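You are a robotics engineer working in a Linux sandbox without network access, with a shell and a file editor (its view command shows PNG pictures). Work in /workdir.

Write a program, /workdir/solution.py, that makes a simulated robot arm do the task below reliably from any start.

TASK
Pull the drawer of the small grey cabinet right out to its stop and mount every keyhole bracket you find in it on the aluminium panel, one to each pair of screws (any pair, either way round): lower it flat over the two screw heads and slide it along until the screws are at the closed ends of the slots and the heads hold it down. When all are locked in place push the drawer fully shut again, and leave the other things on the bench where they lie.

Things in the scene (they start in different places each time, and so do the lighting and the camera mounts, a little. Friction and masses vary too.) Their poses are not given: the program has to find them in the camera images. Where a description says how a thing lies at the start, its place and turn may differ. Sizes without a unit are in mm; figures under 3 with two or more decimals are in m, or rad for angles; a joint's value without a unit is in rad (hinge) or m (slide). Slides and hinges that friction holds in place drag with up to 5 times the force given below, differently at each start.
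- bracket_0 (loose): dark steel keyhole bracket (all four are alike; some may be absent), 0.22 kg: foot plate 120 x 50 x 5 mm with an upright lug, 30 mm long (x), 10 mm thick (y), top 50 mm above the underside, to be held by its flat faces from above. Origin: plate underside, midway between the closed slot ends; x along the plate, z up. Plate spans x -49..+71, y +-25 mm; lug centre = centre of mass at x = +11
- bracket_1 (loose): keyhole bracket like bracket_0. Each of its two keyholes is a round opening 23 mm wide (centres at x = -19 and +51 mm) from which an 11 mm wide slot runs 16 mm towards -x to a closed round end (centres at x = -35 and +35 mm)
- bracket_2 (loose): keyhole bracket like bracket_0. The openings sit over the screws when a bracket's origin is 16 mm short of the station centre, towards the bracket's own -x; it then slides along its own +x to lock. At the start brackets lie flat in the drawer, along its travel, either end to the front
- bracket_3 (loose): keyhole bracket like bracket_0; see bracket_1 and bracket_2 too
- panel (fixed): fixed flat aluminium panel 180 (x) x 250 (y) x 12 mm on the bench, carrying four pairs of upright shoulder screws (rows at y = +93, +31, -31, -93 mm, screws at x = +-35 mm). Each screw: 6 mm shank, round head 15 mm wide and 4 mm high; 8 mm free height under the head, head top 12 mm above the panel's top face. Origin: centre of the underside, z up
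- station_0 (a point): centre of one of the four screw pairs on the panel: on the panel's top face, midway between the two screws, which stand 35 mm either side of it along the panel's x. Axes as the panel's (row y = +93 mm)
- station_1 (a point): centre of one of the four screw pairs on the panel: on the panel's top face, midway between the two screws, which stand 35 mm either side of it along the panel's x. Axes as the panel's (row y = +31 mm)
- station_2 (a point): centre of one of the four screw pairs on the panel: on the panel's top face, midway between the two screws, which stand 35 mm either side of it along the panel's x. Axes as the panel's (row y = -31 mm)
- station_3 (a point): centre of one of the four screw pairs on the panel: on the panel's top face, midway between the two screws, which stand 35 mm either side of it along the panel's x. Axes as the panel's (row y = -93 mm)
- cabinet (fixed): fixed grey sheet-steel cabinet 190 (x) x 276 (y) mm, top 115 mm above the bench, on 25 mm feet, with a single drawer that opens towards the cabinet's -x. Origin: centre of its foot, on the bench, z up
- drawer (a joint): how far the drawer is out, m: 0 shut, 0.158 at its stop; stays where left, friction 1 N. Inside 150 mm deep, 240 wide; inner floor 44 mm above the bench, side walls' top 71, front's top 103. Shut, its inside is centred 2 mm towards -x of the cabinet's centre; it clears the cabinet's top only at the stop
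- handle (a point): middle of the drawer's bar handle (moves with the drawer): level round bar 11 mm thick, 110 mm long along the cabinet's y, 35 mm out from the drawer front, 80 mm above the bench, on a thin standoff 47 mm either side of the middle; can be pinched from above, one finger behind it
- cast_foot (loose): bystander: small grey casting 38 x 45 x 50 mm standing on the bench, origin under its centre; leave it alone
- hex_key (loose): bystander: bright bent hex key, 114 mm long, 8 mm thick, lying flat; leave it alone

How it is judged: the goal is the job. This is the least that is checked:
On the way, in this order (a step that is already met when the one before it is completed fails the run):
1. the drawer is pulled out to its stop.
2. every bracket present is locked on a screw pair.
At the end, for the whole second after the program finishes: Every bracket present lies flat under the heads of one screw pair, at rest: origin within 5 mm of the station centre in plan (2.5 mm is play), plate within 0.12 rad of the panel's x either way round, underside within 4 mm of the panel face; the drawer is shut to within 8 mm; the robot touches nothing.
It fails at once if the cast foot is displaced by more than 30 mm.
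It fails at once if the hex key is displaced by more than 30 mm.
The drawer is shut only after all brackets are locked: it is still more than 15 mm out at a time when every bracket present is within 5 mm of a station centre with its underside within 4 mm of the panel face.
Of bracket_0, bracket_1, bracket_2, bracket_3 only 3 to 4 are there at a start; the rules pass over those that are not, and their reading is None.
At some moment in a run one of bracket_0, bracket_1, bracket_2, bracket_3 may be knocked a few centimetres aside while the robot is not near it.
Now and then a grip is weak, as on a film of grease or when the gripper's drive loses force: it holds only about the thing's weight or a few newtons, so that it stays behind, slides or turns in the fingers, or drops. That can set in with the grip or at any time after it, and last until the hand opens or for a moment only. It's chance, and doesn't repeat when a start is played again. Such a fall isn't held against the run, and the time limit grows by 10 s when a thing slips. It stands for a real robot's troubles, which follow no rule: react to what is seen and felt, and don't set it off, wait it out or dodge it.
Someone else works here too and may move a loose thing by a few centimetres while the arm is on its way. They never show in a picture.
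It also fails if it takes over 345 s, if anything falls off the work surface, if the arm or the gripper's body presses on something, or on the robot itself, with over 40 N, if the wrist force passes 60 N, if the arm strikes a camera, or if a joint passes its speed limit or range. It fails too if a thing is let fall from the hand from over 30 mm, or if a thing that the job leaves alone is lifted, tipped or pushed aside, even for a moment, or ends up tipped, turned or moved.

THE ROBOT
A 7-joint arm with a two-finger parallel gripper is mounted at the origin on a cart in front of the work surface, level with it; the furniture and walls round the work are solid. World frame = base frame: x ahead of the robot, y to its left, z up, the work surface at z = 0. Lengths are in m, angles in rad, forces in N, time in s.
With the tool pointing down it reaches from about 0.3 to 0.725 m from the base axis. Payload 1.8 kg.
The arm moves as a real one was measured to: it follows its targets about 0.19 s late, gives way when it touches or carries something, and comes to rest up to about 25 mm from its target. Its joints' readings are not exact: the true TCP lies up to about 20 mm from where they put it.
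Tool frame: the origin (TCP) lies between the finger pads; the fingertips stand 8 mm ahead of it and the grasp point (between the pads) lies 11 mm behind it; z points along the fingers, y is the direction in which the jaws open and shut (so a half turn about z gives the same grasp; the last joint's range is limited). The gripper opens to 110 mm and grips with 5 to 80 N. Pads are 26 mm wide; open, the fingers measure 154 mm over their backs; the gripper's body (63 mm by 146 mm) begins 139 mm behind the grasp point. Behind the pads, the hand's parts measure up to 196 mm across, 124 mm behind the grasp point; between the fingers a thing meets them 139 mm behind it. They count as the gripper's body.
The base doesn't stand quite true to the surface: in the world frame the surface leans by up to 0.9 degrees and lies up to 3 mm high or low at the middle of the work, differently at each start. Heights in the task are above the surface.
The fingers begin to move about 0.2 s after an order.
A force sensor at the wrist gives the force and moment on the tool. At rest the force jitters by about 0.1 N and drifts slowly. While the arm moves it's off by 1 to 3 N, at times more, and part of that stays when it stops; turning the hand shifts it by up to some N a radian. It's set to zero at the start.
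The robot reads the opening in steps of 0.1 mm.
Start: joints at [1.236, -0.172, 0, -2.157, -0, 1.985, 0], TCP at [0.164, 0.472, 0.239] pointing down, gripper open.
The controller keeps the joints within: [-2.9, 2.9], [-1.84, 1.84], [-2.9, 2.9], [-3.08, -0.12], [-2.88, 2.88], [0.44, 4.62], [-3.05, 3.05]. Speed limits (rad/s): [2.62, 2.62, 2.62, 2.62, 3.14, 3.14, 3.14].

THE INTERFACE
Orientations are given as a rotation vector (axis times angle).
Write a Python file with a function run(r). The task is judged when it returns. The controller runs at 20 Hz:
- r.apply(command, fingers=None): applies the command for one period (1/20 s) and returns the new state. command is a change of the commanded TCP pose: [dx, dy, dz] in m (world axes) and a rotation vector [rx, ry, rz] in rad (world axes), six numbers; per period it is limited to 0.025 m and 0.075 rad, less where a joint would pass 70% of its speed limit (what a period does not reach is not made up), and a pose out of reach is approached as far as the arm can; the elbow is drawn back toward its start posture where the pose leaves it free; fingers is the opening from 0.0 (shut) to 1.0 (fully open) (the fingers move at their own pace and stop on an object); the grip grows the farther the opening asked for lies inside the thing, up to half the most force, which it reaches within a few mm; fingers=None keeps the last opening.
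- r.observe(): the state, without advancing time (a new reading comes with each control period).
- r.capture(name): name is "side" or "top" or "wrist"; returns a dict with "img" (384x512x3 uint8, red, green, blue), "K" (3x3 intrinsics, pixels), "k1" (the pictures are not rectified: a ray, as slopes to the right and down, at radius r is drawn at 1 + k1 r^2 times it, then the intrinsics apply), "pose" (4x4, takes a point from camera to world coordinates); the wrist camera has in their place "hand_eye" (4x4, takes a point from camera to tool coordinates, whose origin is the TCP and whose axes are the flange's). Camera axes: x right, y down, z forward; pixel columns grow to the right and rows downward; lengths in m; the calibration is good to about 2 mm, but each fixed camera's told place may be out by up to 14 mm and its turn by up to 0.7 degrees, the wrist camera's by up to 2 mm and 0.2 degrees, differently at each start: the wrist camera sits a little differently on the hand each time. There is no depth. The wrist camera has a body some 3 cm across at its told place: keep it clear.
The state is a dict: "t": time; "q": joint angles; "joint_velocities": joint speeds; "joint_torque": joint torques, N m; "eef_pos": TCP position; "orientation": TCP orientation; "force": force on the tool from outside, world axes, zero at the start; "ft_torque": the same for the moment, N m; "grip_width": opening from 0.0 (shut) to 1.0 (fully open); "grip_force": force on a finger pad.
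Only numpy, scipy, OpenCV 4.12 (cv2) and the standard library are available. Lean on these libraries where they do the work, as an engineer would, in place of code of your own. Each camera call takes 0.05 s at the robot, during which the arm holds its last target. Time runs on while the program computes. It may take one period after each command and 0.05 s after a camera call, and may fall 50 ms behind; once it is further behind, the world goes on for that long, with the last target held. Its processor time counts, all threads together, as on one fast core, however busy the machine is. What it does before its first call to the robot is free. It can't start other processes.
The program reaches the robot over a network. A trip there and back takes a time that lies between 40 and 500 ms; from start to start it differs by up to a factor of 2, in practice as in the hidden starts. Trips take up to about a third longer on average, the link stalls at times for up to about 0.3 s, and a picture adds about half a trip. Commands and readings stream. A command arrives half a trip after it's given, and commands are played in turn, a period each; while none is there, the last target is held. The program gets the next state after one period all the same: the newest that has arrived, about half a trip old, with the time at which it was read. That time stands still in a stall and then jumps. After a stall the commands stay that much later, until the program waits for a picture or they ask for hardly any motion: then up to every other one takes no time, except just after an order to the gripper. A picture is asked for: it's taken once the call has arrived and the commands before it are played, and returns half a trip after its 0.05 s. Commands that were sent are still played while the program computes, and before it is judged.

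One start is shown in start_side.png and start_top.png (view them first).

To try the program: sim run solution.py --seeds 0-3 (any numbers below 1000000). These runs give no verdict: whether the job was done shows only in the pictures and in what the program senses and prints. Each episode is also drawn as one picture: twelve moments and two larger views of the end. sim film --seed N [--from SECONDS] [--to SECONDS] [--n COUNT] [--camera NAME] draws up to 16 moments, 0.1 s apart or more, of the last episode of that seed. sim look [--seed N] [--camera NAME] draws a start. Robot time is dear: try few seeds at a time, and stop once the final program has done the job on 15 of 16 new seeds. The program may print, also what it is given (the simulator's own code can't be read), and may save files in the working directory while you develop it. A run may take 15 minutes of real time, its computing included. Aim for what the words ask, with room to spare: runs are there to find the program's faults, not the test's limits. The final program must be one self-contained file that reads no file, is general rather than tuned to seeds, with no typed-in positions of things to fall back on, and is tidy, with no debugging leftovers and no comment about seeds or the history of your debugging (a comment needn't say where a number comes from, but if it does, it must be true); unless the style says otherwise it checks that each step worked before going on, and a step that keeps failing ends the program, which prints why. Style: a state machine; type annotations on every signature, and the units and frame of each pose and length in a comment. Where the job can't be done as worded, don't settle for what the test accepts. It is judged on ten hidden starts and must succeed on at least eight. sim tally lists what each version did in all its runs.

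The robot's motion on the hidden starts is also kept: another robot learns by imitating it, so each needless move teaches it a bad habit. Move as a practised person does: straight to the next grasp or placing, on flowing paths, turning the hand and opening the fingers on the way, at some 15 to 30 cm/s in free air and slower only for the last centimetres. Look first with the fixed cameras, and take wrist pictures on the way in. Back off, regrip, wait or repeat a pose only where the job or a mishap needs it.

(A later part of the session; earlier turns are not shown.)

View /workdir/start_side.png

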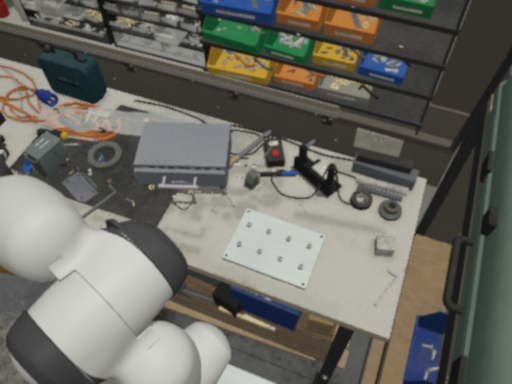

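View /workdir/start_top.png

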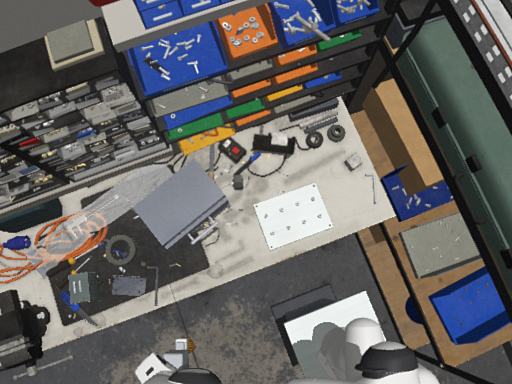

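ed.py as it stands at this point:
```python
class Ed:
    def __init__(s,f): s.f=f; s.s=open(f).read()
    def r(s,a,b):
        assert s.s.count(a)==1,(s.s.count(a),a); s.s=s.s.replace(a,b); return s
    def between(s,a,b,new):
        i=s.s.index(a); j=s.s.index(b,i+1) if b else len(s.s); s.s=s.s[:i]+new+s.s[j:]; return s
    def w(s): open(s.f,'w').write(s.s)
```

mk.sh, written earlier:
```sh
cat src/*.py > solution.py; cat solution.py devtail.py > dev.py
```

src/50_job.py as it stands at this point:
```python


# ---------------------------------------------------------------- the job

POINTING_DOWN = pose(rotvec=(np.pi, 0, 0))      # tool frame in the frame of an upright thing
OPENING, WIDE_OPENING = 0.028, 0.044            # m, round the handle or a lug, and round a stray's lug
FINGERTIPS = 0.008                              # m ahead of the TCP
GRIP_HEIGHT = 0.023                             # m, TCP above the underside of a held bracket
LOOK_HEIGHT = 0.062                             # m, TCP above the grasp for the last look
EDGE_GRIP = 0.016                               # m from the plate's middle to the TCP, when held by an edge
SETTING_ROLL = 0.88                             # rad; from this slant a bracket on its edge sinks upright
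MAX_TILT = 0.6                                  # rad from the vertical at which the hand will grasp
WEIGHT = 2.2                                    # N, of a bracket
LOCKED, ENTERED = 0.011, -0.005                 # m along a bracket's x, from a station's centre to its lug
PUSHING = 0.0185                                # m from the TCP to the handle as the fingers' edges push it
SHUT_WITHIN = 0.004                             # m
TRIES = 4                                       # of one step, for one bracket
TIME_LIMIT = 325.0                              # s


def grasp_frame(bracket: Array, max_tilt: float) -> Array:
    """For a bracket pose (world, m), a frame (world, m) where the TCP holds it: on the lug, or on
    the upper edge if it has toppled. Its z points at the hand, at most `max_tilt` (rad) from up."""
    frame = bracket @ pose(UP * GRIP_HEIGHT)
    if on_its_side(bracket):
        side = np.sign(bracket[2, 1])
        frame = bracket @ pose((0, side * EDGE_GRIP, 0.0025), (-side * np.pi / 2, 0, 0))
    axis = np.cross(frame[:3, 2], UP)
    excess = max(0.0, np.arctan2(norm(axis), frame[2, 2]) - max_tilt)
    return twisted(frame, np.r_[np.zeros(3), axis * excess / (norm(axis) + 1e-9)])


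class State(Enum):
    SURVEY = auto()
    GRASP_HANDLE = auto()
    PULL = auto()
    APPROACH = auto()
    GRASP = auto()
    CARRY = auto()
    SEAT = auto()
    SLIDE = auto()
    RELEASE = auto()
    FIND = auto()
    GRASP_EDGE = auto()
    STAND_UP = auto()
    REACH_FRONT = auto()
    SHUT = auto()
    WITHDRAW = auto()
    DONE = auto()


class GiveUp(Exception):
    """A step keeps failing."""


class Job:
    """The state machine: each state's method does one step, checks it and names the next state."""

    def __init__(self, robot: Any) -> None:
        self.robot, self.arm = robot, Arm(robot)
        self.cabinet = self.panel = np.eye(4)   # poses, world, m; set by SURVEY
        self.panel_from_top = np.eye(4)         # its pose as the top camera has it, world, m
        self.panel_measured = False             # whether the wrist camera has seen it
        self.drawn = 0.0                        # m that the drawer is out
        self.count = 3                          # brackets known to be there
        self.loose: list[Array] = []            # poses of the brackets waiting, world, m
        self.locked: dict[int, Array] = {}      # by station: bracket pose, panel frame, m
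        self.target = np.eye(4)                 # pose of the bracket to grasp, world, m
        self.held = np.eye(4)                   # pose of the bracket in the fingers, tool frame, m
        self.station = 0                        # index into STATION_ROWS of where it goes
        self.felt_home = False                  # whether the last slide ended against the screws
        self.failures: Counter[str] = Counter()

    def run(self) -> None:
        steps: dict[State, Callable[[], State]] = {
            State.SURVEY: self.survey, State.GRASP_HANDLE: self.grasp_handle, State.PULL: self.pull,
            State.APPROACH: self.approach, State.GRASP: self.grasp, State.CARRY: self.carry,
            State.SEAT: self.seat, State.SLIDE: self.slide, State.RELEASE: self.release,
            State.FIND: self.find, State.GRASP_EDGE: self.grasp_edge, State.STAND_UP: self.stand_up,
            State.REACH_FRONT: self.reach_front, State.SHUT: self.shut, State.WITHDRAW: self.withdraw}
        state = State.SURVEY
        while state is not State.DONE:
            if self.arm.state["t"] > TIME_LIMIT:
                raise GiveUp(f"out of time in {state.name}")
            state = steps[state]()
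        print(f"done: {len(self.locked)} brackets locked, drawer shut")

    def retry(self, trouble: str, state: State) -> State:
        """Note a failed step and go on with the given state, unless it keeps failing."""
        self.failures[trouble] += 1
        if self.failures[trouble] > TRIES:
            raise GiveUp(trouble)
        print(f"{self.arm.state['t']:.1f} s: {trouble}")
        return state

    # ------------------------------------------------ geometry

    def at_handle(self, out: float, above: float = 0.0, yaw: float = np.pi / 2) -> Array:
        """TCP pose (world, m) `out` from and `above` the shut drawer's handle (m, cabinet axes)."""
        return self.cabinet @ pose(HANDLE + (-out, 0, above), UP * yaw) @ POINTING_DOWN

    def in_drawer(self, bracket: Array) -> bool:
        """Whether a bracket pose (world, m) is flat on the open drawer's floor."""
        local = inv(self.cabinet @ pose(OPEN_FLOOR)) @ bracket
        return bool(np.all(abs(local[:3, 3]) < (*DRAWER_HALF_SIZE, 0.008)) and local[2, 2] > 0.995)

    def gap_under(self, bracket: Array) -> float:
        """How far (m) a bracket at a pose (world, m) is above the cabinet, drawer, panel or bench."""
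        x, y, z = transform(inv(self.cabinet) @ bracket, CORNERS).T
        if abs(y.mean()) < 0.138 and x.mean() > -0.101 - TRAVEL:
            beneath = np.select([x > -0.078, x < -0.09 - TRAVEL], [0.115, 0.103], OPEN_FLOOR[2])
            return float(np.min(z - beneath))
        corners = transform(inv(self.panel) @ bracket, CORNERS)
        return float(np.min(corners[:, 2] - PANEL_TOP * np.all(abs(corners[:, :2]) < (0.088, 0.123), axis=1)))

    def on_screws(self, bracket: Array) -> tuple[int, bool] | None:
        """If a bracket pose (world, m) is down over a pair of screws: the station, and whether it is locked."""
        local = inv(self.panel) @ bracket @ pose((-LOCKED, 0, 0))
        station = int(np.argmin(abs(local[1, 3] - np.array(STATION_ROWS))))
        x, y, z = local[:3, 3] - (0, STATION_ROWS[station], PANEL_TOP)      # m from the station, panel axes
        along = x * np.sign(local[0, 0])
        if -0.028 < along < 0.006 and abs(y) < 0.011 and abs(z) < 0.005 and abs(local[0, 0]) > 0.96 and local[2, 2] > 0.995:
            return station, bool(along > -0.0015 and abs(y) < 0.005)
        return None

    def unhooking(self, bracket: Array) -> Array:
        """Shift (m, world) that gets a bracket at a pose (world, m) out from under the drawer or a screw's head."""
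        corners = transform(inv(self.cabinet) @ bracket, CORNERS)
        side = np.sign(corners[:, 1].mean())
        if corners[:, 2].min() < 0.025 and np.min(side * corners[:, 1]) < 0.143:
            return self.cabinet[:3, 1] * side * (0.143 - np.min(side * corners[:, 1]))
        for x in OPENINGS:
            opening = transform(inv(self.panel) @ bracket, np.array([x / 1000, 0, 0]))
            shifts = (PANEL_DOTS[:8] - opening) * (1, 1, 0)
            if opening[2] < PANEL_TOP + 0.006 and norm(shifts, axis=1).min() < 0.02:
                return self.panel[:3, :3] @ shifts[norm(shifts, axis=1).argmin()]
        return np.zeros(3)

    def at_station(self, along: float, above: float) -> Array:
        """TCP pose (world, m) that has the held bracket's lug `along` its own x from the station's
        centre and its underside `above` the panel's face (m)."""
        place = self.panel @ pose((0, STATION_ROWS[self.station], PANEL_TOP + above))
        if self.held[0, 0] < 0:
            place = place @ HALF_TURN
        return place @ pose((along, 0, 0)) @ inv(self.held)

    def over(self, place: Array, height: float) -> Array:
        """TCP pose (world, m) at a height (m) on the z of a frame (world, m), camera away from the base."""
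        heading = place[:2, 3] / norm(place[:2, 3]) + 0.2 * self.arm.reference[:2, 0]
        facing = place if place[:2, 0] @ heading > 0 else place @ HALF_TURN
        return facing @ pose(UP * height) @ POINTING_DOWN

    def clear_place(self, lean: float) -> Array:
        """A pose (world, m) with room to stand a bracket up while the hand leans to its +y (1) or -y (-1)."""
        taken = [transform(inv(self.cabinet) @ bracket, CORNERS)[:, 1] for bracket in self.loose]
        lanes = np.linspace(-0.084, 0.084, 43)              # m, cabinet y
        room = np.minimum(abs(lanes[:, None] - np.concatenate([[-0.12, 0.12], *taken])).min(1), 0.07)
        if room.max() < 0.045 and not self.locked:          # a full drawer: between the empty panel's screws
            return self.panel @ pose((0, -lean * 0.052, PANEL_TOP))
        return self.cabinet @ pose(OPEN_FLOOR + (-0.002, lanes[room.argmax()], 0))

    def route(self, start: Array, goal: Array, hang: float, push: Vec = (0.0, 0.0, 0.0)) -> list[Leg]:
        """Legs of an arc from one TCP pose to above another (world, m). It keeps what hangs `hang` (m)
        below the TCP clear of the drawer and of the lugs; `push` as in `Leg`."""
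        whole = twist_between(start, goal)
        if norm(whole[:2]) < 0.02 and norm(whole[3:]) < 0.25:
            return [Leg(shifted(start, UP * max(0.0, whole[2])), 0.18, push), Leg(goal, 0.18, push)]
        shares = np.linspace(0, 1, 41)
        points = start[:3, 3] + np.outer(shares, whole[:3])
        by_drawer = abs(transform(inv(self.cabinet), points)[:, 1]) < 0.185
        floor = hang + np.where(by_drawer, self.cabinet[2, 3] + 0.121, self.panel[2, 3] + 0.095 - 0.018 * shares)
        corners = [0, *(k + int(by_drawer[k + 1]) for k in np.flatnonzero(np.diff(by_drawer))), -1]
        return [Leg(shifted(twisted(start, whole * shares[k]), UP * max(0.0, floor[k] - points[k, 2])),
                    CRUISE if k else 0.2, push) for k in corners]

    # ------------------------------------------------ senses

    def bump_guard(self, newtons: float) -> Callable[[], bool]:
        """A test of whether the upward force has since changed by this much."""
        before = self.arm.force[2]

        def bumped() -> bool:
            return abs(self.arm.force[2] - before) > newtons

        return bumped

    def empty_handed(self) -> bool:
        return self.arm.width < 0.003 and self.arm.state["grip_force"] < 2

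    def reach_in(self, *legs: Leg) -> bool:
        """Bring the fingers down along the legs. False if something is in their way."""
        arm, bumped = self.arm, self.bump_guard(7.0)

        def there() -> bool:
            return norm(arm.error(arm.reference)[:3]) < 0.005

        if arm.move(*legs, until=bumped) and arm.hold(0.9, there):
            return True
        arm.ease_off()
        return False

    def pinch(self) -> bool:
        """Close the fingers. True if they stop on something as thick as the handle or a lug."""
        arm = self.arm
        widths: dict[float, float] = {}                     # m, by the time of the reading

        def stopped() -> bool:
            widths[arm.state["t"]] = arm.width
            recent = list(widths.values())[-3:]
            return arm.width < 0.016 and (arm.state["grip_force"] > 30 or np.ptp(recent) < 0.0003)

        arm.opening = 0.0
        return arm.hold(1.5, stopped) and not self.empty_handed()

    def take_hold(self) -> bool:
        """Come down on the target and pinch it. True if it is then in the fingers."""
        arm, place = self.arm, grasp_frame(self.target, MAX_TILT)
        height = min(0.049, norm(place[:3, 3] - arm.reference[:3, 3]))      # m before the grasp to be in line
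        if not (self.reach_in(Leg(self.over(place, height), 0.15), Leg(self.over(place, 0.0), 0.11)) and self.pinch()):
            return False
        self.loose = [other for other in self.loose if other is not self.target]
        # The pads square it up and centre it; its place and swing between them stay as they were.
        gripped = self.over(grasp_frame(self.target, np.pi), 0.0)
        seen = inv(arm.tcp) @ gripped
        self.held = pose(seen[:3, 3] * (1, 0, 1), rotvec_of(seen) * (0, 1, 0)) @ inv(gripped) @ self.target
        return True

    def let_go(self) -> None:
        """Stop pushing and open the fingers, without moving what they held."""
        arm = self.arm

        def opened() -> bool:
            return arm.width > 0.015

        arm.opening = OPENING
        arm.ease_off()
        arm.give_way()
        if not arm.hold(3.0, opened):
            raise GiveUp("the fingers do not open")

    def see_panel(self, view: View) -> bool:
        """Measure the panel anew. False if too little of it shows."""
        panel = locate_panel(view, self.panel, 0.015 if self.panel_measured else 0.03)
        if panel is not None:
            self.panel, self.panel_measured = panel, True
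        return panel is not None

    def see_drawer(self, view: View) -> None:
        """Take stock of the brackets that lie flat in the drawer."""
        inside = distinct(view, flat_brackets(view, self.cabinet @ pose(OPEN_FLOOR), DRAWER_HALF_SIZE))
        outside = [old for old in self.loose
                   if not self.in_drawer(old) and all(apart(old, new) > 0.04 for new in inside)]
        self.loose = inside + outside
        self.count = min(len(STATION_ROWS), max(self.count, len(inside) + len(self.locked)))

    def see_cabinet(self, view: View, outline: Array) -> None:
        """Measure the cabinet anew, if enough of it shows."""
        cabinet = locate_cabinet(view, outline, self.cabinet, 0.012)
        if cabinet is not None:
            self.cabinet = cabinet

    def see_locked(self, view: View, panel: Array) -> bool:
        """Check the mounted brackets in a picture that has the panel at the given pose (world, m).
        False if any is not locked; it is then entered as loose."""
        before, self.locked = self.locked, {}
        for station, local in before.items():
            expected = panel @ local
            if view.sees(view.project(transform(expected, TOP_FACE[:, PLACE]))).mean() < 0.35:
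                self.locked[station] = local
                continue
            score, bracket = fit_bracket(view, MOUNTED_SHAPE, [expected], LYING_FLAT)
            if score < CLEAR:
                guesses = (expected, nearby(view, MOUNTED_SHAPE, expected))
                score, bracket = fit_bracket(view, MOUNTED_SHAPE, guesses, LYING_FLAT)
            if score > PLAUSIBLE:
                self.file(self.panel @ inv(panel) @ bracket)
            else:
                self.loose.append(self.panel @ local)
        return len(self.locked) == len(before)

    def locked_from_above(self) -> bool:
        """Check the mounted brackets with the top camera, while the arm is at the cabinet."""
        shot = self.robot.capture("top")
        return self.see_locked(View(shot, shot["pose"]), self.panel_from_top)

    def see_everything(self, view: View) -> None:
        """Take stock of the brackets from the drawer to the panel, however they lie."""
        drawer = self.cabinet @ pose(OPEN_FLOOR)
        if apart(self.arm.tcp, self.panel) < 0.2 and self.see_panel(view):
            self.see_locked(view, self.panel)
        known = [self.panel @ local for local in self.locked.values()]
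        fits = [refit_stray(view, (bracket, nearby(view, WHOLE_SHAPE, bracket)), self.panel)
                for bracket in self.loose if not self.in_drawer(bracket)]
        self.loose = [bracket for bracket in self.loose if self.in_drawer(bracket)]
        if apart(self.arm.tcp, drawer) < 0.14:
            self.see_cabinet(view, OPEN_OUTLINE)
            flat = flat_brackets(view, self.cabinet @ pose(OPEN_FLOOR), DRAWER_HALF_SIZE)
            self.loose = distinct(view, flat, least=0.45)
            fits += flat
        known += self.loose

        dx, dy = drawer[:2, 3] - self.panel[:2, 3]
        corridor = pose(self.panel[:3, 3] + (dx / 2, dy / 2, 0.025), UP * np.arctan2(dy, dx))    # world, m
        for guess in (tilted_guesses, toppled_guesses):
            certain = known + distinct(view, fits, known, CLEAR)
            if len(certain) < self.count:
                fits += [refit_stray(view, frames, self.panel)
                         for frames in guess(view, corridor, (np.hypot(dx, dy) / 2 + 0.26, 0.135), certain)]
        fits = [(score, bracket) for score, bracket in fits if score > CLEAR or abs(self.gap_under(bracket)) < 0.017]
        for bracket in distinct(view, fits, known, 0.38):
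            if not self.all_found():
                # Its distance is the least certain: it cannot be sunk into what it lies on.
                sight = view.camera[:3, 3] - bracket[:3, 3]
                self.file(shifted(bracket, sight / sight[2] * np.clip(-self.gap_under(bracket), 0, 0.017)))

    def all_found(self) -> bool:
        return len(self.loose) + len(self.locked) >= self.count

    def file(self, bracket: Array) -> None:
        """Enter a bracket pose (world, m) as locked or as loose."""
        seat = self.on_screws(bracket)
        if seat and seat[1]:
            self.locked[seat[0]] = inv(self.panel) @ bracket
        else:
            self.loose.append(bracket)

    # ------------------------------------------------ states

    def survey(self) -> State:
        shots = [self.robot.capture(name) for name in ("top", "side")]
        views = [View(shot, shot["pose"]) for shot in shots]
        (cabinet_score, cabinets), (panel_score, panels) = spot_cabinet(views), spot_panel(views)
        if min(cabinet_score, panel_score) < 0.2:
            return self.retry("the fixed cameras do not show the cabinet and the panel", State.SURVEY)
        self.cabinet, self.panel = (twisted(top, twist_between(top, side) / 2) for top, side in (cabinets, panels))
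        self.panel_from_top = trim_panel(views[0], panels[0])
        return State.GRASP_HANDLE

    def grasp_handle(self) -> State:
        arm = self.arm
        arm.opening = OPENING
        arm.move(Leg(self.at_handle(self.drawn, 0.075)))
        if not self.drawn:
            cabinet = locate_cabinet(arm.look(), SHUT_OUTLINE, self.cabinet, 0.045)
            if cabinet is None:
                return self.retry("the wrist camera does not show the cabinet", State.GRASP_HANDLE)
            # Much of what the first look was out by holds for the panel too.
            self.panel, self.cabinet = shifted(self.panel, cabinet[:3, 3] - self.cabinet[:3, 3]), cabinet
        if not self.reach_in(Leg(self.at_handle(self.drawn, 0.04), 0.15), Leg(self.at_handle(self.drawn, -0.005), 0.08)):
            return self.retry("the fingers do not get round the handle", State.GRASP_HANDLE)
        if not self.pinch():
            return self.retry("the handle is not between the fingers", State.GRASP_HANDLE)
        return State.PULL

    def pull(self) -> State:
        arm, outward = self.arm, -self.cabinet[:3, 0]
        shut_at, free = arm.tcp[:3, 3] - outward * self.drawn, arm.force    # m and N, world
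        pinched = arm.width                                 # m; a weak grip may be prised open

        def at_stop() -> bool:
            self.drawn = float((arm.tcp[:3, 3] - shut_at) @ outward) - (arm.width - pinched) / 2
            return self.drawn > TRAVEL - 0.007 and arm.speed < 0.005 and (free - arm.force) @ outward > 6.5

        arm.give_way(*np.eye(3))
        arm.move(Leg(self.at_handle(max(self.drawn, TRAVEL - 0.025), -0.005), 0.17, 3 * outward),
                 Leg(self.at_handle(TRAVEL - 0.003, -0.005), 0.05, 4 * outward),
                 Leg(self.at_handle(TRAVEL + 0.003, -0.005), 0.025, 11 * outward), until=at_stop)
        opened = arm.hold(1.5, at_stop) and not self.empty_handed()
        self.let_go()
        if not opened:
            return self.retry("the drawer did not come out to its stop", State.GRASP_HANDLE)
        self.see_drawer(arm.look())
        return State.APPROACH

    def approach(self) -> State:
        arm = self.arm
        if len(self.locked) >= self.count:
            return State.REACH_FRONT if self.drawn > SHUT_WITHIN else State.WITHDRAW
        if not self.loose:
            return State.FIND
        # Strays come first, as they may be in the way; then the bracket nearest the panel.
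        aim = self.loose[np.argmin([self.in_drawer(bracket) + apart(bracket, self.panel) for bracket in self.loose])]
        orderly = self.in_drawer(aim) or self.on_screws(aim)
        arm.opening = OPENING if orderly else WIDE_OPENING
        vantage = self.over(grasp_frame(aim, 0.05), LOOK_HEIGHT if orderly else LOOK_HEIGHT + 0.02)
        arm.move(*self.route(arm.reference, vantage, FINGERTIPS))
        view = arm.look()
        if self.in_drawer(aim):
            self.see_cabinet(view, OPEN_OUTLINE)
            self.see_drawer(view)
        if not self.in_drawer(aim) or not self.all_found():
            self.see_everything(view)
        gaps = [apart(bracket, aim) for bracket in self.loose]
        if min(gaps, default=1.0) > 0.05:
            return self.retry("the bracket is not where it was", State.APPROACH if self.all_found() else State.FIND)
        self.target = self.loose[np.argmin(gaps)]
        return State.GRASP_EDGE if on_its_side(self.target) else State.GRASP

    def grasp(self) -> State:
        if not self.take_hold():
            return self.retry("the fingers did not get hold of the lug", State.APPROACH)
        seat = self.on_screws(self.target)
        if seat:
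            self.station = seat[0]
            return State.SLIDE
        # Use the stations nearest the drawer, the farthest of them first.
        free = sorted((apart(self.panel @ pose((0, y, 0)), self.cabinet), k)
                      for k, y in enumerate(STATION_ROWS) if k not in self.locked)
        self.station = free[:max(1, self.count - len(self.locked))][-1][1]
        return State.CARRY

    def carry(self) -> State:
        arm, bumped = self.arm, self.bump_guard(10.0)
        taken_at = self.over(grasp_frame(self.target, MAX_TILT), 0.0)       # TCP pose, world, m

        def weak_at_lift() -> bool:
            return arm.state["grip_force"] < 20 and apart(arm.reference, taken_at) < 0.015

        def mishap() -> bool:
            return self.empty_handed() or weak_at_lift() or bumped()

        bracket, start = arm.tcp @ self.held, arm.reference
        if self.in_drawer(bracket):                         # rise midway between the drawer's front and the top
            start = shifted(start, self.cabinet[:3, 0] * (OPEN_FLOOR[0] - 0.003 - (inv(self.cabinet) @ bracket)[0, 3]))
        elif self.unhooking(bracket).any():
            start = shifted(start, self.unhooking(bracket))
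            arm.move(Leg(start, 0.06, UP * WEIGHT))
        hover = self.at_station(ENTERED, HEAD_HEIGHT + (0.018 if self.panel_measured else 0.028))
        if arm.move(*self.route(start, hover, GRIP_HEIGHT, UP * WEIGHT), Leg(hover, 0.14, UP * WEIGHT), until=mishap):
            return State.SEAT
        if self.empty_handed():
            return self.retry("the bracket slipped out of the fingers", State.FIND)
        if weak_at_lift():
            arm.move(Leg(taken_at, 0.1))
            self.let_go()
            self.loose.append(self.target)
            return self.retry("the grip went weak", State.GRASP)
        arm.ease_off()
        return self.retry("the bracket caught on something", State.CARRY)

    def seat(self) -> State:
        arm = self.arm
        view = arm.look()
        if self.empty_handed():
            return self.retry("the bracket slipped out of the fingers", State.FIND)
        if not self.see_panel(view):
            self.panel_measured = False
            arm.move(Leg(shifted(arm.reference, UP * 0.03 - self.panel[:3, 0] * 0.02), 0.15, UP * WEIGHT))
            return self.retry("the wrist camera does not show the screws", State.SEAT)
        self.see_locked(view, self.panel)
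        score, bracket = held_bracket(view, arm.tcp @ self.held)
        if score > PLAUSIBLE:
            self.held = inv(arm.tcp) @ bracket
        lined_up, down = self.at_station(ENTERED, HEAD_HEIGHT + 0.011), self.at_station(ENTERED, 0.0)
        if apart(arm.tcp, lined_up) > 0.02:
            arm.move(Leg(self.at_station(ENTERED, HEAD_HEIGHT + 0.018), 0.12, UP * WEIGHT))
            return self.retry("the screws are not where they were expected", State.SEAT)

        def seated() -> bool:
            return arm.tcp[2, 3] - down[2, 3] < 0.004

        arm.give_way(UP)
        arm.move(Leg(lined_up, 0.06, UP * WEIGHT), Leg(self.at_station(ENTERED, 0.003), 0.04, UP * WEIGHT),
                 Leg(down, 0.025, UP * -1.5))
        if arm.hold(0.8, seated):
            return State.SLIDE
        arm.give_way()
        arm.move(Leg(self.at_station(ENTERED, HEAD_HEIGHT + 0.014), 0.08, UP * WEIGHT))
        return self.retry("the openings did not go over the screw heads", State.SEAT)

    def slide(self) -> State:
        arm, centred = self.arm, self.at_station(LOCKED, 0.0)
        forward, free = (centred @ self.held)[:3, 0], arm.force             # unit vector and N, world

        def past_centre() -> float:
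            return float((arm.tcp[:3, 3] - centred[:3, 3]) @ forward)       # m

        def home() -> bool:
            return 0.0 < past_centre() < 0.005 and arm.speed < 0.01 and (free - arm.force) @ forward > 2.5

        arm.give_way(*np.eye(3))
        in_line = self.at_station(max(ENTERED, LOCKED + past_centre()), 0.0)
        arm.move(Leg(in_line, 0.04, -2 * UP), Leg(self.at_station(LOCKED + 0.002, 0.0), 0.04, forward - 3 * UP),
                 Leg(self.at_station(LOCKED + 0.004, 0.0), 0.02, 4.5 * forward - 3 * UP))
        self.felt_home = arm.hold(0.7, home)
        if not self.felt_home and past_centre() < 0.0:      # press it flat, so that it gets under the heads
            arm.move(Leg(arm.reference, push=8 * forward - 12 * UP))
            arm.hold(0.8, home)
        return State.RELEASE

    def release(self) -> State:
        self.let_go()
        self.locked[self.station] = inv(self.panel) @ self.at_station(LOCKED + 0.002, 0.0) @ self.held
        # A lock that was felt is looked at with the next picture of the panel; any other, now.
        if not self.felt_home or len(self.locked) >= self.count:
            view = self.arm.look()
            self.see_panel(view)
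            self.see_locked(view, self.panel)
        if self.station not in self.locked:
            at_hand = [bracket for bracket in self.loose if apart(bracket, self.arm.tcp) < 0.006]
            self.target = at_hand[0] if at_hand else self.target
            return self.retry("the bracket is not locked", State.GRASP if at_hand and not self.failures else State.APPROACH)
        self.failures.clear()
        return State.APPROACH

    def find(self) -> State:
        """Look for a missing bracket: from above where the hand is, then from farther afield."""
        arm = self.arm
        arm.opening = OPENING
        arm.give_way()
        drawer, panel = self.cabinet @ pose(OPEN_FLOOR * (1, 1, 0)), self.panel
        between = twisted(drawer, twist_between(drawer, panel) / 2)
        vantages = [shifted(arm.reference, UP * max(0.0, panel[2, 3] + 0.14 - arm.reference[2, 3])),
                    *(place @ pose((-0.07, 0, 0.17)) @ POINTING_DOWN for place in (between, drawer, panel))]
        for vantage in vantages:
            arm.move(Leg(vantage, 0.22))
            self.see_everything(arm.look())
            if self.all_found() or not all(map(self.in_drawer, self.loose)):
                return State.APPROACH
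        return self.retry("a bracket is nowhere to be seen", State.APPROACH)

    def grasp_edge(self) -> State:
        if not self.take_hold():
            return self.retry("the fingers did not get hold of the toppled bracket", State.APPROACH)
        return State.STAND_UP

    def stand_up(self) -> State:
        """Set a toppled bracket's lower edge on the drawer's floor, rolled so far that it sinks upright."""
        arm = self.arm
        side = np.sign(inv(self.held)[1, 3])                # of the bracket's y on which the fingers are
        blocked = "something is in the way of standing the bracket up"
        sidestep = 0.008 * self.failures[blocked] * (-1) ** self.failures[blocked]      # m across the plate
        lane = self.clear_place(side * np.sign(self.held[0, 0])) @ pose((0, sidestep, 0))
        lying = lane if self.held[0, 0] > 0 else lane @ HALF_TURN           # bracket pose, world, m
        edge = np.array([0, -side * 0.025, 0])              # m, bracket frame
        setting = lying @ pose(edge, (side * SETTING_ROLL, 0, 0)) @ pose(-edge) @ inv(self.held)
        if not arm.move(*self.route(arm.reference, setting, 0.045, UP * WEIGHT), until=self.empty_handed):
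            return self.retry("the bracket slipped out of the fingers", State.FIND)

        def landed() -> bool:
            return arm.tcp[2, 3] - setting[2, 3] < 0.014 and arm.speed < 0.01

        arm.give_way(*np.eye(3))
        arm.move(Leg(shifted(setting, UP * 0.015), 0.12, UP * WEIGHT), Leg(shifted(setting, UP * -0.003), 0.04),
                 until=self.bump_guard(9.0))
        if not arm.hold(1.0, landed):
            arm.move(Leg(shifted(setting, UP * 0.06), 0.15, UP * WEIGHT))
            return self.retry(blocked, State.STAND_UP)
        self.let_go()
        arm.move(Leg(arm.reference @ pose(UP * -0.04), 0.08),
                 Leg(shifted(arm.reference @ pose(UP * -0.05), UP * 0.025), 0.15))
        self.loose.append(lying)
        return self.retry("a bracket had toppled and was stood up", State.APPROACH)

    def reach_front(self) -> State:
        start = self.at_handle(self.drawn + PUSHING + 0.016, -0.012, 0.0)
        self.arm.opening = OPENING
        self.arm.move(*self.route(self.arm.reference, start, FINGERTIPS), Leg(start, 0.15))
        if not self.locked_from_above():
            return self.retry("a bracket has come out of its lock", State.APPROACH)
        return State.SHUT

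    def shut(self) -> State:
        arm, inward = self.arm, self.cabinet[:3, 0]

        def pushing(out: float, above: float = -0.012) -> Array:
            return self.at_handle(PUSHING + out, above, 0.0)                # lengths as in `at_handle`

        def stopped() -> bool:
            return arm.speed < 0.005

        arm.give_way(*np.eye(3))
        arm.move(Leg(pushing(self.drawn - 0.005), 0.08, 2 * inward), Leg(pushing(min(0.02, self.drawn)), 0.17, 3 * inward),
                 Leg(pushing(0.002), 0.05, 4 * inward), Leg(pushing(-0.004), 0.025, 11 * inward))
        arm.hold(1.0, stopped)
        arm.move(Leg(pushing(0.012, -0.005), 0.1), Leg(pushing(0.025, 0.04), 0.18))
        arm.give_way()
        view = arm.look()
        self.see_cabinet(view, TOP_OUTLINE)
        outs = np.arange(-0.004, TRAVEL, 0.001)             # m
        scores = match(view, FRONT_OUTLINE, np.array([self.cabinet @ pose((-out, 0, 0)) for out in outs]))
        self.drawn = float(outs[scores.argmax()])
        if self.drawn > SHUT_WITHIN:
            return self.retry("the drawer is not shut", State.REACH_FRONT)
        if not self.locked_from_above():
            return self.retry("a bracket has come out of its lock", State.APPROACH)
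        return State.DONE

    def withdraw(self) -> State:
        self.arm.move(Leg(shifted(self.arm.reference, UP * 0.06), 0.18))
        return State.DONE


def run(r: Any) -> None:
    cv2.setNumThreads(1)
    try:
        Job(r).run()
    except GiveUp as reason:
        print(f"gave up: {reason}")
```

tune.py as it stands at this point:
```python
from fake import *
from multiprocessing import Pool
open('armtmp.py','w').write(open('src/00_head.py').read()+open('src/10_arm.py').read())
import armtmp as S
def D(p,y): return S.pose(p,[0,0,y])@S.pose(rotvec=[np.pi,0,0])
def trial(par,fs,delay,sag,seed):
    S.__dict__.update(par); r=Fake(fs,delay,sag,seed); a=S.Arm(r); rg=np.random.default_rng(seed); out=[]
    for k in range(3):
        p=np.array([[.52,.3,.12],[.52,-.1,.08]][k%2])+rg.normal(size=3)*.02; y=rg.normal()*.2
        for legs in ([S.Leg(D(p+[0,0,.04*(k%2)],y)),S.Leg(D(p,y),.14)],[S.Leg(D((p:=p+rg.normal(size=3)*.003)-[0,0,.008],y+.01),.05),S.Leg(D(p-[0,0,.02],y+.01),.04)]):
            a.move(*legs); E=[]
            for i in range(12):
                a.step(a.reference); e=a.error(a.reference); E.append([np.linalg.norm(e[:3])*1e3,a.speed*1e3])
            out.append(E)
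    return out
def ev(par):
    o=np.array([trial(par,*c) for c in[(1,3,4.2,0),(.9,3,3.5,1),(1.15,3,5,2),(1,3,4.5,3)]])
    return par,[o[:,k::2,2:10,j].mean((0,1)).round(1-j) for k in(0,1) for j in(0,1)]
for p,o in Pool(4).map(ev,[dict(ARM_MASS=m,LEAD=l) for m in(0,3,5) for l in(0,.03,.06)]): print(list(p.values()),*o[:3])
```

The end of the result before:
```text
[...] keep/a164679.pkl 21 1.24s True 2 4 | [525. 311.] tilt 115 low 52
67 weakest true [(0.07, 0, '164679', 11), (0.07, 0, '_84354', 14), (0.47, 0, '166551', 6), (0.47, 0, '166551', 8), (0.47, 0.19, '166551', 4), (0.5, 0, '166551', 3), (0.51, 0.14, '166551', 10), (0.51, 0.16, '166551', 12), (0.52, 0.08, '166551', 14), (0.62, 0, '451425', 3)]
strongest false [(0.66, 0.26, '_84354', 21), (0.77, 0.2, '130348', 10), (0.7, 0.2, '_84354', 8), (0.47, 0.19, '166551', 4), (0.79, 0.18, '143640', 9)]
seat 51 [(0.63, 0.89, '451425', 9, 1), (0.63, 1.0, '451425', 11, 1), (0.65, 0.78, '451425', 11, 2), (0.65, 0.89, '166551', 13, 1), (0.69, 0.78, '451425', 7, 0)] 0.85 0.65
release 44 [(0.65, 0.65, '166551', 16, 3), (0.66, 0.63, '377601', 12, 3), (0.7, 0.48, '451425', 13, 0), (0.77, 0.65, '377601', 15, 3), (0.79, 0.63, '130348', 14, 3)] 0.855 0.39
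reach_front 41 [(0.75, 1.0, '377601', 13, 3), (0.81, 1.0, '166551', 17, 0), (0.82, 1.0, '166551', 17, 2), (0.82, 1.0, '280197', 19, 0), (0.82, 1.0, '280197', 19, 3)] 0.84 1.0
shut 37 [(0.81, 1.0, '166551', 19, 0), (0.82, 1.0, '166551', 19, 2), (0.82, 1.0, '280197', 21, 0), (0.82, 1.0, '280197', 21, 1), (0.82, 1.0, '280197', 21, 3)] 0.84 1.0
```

```bash
cd /workdir; python3 - <<'E'
from ed import *
e=Ed('src/50_job.py')
e.r("            if score > PLAUSIBLE:\n                self.file","            if score > CONVINCING:\n                self.file")
e.between("            at_hand = [","        self.failures.clear()",'''            trouble = "the bracket is not locked"
            at_hand = [bracket for bracket in self.loose if apart(bracket, self.arm.tcp) < 0.006]
            if at_hand and not self.failures[trouble]:
                self.target = at_hand[0]
                return self.retry(trouble, State.GRASP)
            return self.retry(trouble, State.APPROACH)
''')
e.between("        # Strays come first","        orderly =",'''        # Strays come first, as they may be in the way; after a failure, another stray has its turn.
        waiting = sorted((apart(bracket, self.panel), k) for k, bracket in enumerate(self.loose))
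        strays = [k for _, k in waiting if not self.in_drawer(self.loose[k])]
        aim = self.loose[strays[self.failures.total() % len(strays)] if strays else waiting[0][1]]
''')
e.between("        # Use the stations nearest","        return State.CARRY",'''        self.station = self.free_station()
''')
e.r("    def clear_place(",'''    def free_station(self) -> int:
        """The station to fill next: of those needed nearest the drawer, the farthest from it."""
        free = []
        for station in set(range(len(STATION_ROWS))) - set(self.locked):
            centre = self.panel @ pose((0, STATION_ROWS[station], 0))       # world, m
            covered = any(apart(centre, bracket) < 0.05 for bracket in self.loose)
            free.append((covered, apart(centre, self.cabinet), station))
        needed = sorted(free)[:self.count - len(self.locked)]
        return max([entry for entry in needed if not entry[0]] or needed)[2]

    def clear_place(''')
e.r("        if arm.hold(0.8, seated):\n","        if arm.hold(0.8, seated) or arm.tcp[2, 3] - down[2, 3] < HEAD_HEIGHT - 0.0045:\n")
e.w()
Ed('src/10_arm.py').r("0.27, 1.2 ","0.27, 1.3 ").w()
E
sh mk.sh; time sim run drop.py --seeds 9,11,12,13
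```

```text
seed 9: ran (78.2 s, 7.28 s of it while the program computed)
  peaks (forces smoothed over 0.04 s; joint_speed as a share of its limit): {'wrist_N': 30.13, 'joint_speed': 0.65}; upsets: ['bracket_3 knocked at 40.5 s']
  printed:
    7.8 pull drawn 156.6 loose 4 cab moved [ 12.4 -15.2   9.5 -17.2  20.9  45.2]
       inject 32 pic 5
    14.1 s: the bracket slipped out of the fingers
    24.4 s: a bracket had toppled and was stood up
    26.2 s: the bracket is not where it was
    36.3 st 0 held 0.68 [ 0.6 -0.7 -1. ] -0.00 pan [1.4 2.9 1.1] at heads [0.3 0.3] low 2.0 home True [ 2.6  0.8 -0.4]
       inject 31 pic 12
    43.3 s: the bracket slipped out of the fingers
    52.9 s: a bracket is nowhere to be seen
    65.0 s: the openings did not go over the screw heads
    67.8 s: the openings did not go over the screw heads
    70.7 s: the openings did not go over the screw heads
    73.5 s: the openings did not go over the screw heads
    GAVE UP the openings did not go over the screw heads held 0.59 [ 1.8 -0.5 -0.1] -0.00 pan [-1.5 -0.8 -1.1] at heads [5.  1.7] low 46.9 held 0.68 [ 0.  -0.3  0.1] -0.00 pan [-0.2 -0.2 -0.2] at heads [5.2 1.8] low 47.0 held 0.66 [ 0.2 -0.1  0. ] -0.00 pan [-0.1 -0.2 -0.1] at heads [5.3 1.6] low 47.1 held 0.67 [-0.2  0.1  0.2] -0.00 pan [-0.2 -0.2 -0.1] at heads [5.8 0.6] low 47.5 held 0.62 [ 0.3 -0.1 -0.2] -0.00
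    data/run_254823.pkl
seed 11: ran (92.77 s, 3.05 s of it while the program computed)
  peaks (forces smoothed over 0.04 s; joint_speed as a share of its limit): {'wrist_N': 13.33, 'joint_speed': 0.62}; upsets: ['bracket_2 knocked at 24.0 s']
  printed:
    8.0 pull drawn 158.8 loose 4 cab moved [ 20.6 -10.3   4.4  -5.4  -7.5  -2.4]
       inject 30 pic 5
    14.3 s: the bracket slipped out of the fingers
    23.4 st 0 held 0.82 [-0.3 -0.8 -1.3] -0.00 pan [-3.1  1.6 -1.8] at heads [-1.   1.6] low 0.9 home True [ 3.1 -0.5 -0.4]
       inject 21 pic 9
    29.7 s: the bracket slipped out of the fingers
    39.3 st 1 held 0.81 [-1.7  0.8 -0.9] 0.00 pan [-6.7 -2.6 -3.1] at heads [-0.2  0.2] low 3.0 home True [ 1.6  0.1 -0.5]
       inject 38 pic 13
    46.5 s: the bracket slipped out of the fingers
    57.7 s: a bracket had toppled and was stood up
    66.8 st 2 held 0.83 [ 1.5 -0.7 -0.3] -0.00 pan [-3.1  1.3 -1. ] at heads [-0.7  0.2] low 1.8 home True [ 2.8 -0.7 -1.1]
       inject 28 pic 18
    73.5 s: the bracket slipped out of the fingers
    84.1 st 3 held 0.81 [-2.1  0.7 -1.1] 0.00 pan [-2.8 -0.5 -1.3] at heads [-0.6  0.4] low 3.5 home True [ 1.5 -0.1  0.1]
          locked 0:[ 1.7 -0.4 -0.9] 1:[ 1.4 -0.2 -0.1] 2:[ 1.5 -0.3  0.2] 3:[ 1.4  0.2 -0.5] loose 0 of 4
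    90.5 shut drawn -2.0 loose 0
          locked 0:[ 2.4 -0.2 -1.4] 1:[ 0.3 -0.5  0.5] 2:[ 2.6 -0.3  0.9] 3:[ 0.7 -0.1 -0.5] loose 0 of 4
    done: 4 brackets locked, drawer shut
    data/run_961967.pkl
seed 12: ran (87.51 s, 3.26 s of it while the program computed)
  peaks (forces smoothed over 0.04 s; joint_speed as a share of its limit): {'wrist_N': 14.35, 'joint_speed': 0.53}; upsets: ['bracket_1 knocked at 15.7 s']
  printed:
    7.4 pull drawn 156.5 loose 4 cab moved [ 19.  -14.7  11.9  -5.2  -2.2  24.3]
       inject 18 pic 5
    12.7 s: the bracket slipped out of the fingers
    22.1 st 0 held 0.78 [ 1.1 -1.9  0.2] -0.00 pan [-8.  -2.7 -3.7] at heads [0.2 0.9] low 1.4 home True [ 2.7  0.2 -1.2]
       inject 11 pic 9
    28.0 s: the bracket slipped out of the fingers
    37.8 st 1 held 0.81 [-1.6  1.9  0.2] 0.00 pan [2.5 1.  1.4] at heads [-1.3  0.7] low -0.1 home True [ 1.6  1.1 -1.4]
       inject 16 pic 13
    44.0 s: the bracket slipped out of the fingers
    53.3 st 2 held 0.85 [ 2.  -1.9  0.3] -0.00 pan [1.4 0.5 0.4] at heads [-0.8  0.6] low -0.5 home True [ 2.5 -0.5 -1.1]
       inject 25 pic 17
    59.8 s: the bracket slipped out of the fingers
    70.2 s: a bracket had toppled and was stood up
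    79.0 st 3 held 0.86 [-1.8  1.9  0.3] 0.00 pan [1.9 1.1 0.9] at heads [-0.8 -0.1] low 0.7 home True [ 1.6  0.  -1.7]
          locked 0:[ 1.7 -1.6 -0.7] 1:[ 1.5  1.4 -0.8] 2:[ 1.9 -0.3 -1.4] 3:[ 1.2  0.3 -1.6] loose 0 of 4
    85.5 shut drawn -1.0 loose 0
          locked 0:[ 1.2 -1.  -1.3] 1:[ 2.1  1.5 -1.2] 2:[ 1.4  0.4 -1.4] 3:[ 1.6  0.8 -1.9] loose 0 of 4
    done: 4 brackets locked, drawer shut
    data/run_939449.pkl
seed 13: ran (84.1 s, 1.61 s of it while the program computed)
  peaks (forces smoothed over 0.04 s; joint_speed as a share of its limit): {'wrist_N': 12.05, 'joint_speed': 0.35}; upsets: ['bracket_0 knocked at 50.0 s']
  printed:
    8.3 pull drawn 158.8 loose 4 cab moved [13.3 -3.9 10.7  6.8  3.6 48.2]
       inject 15 pic 5
    13.8 s: the bracket slipped out of the fingers
    25.2 st 0 held 0.83 [ 2.9  0.  -1.6] -0.00 pan [-10.   -2.   -5.2] at heads [-0.4  0.9] low 3.7 home True [ 2.5 -0.7  1.7]
       inject 20 pic 9
    31.6 s: the bracket slipped out of the fingers
    42.0 st 1 held 0.81 [-2.7  0.2 -1.3] 0.00 pan [-7.4 -0.2 -4. ] at heads [-0.3  0.2] low 3.6 home True [ 1.8 -0.3  1.6]
       inject 27 pic 13
    48.8 s: the bracket slipped out of the fingers
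    58.2 st 2 held 0.83 [ 2.7 -0.2 -0.8] -0.00 pan [-4.8 -0.4 -2.1] at heads [-0.4 -0.4] low 2.3 home True [ 3.  -0.7  0.4]
       inject 18 pic 17
    64.6 s: the bracket slipped out of the fingers
    75.0 st 3 held 0.84 [-1.5  0.2  0.2] 0.00 pan [-0.9  0.  -1.5] at heads [-0.5  0.4] low 3.7 home True [ 1.9 -0.1  1.1]
          locked 0:[ 1.5 -0.3 -0.5] 1:[ 1.5  0.3 -0.3] 2:[ 1.7 -0.  -0.9] 3:[ 1.1 -0.1 -0.9] loose 0 of 4
    81.8 shut drawn -2.0 loose 0
          locked 0:[ 1.3 -0.  -1. ] 1:[ 1.7  0.6 -0.1] 2:[ 1.1  0.6 -0.3] 3:[ 2.1  0.7 -0.9] loose 0 of 4
    done: 4 brackets locked, drawer shut
    data/run_443288.pkl
seed 9 drawn, picture: /workdir/pics/film_34_9.png
seed 11 drawn, picture: /workdir/pics/film_34_11.png
seed 12 drawn, picture: /workdir/pics/film_34_12.png
seed 13 drawn, picture: /workdir/pics/film_34_13.png
4 run

real	2m36.886s
user	0m0.028s
sys	0m0.004s
```

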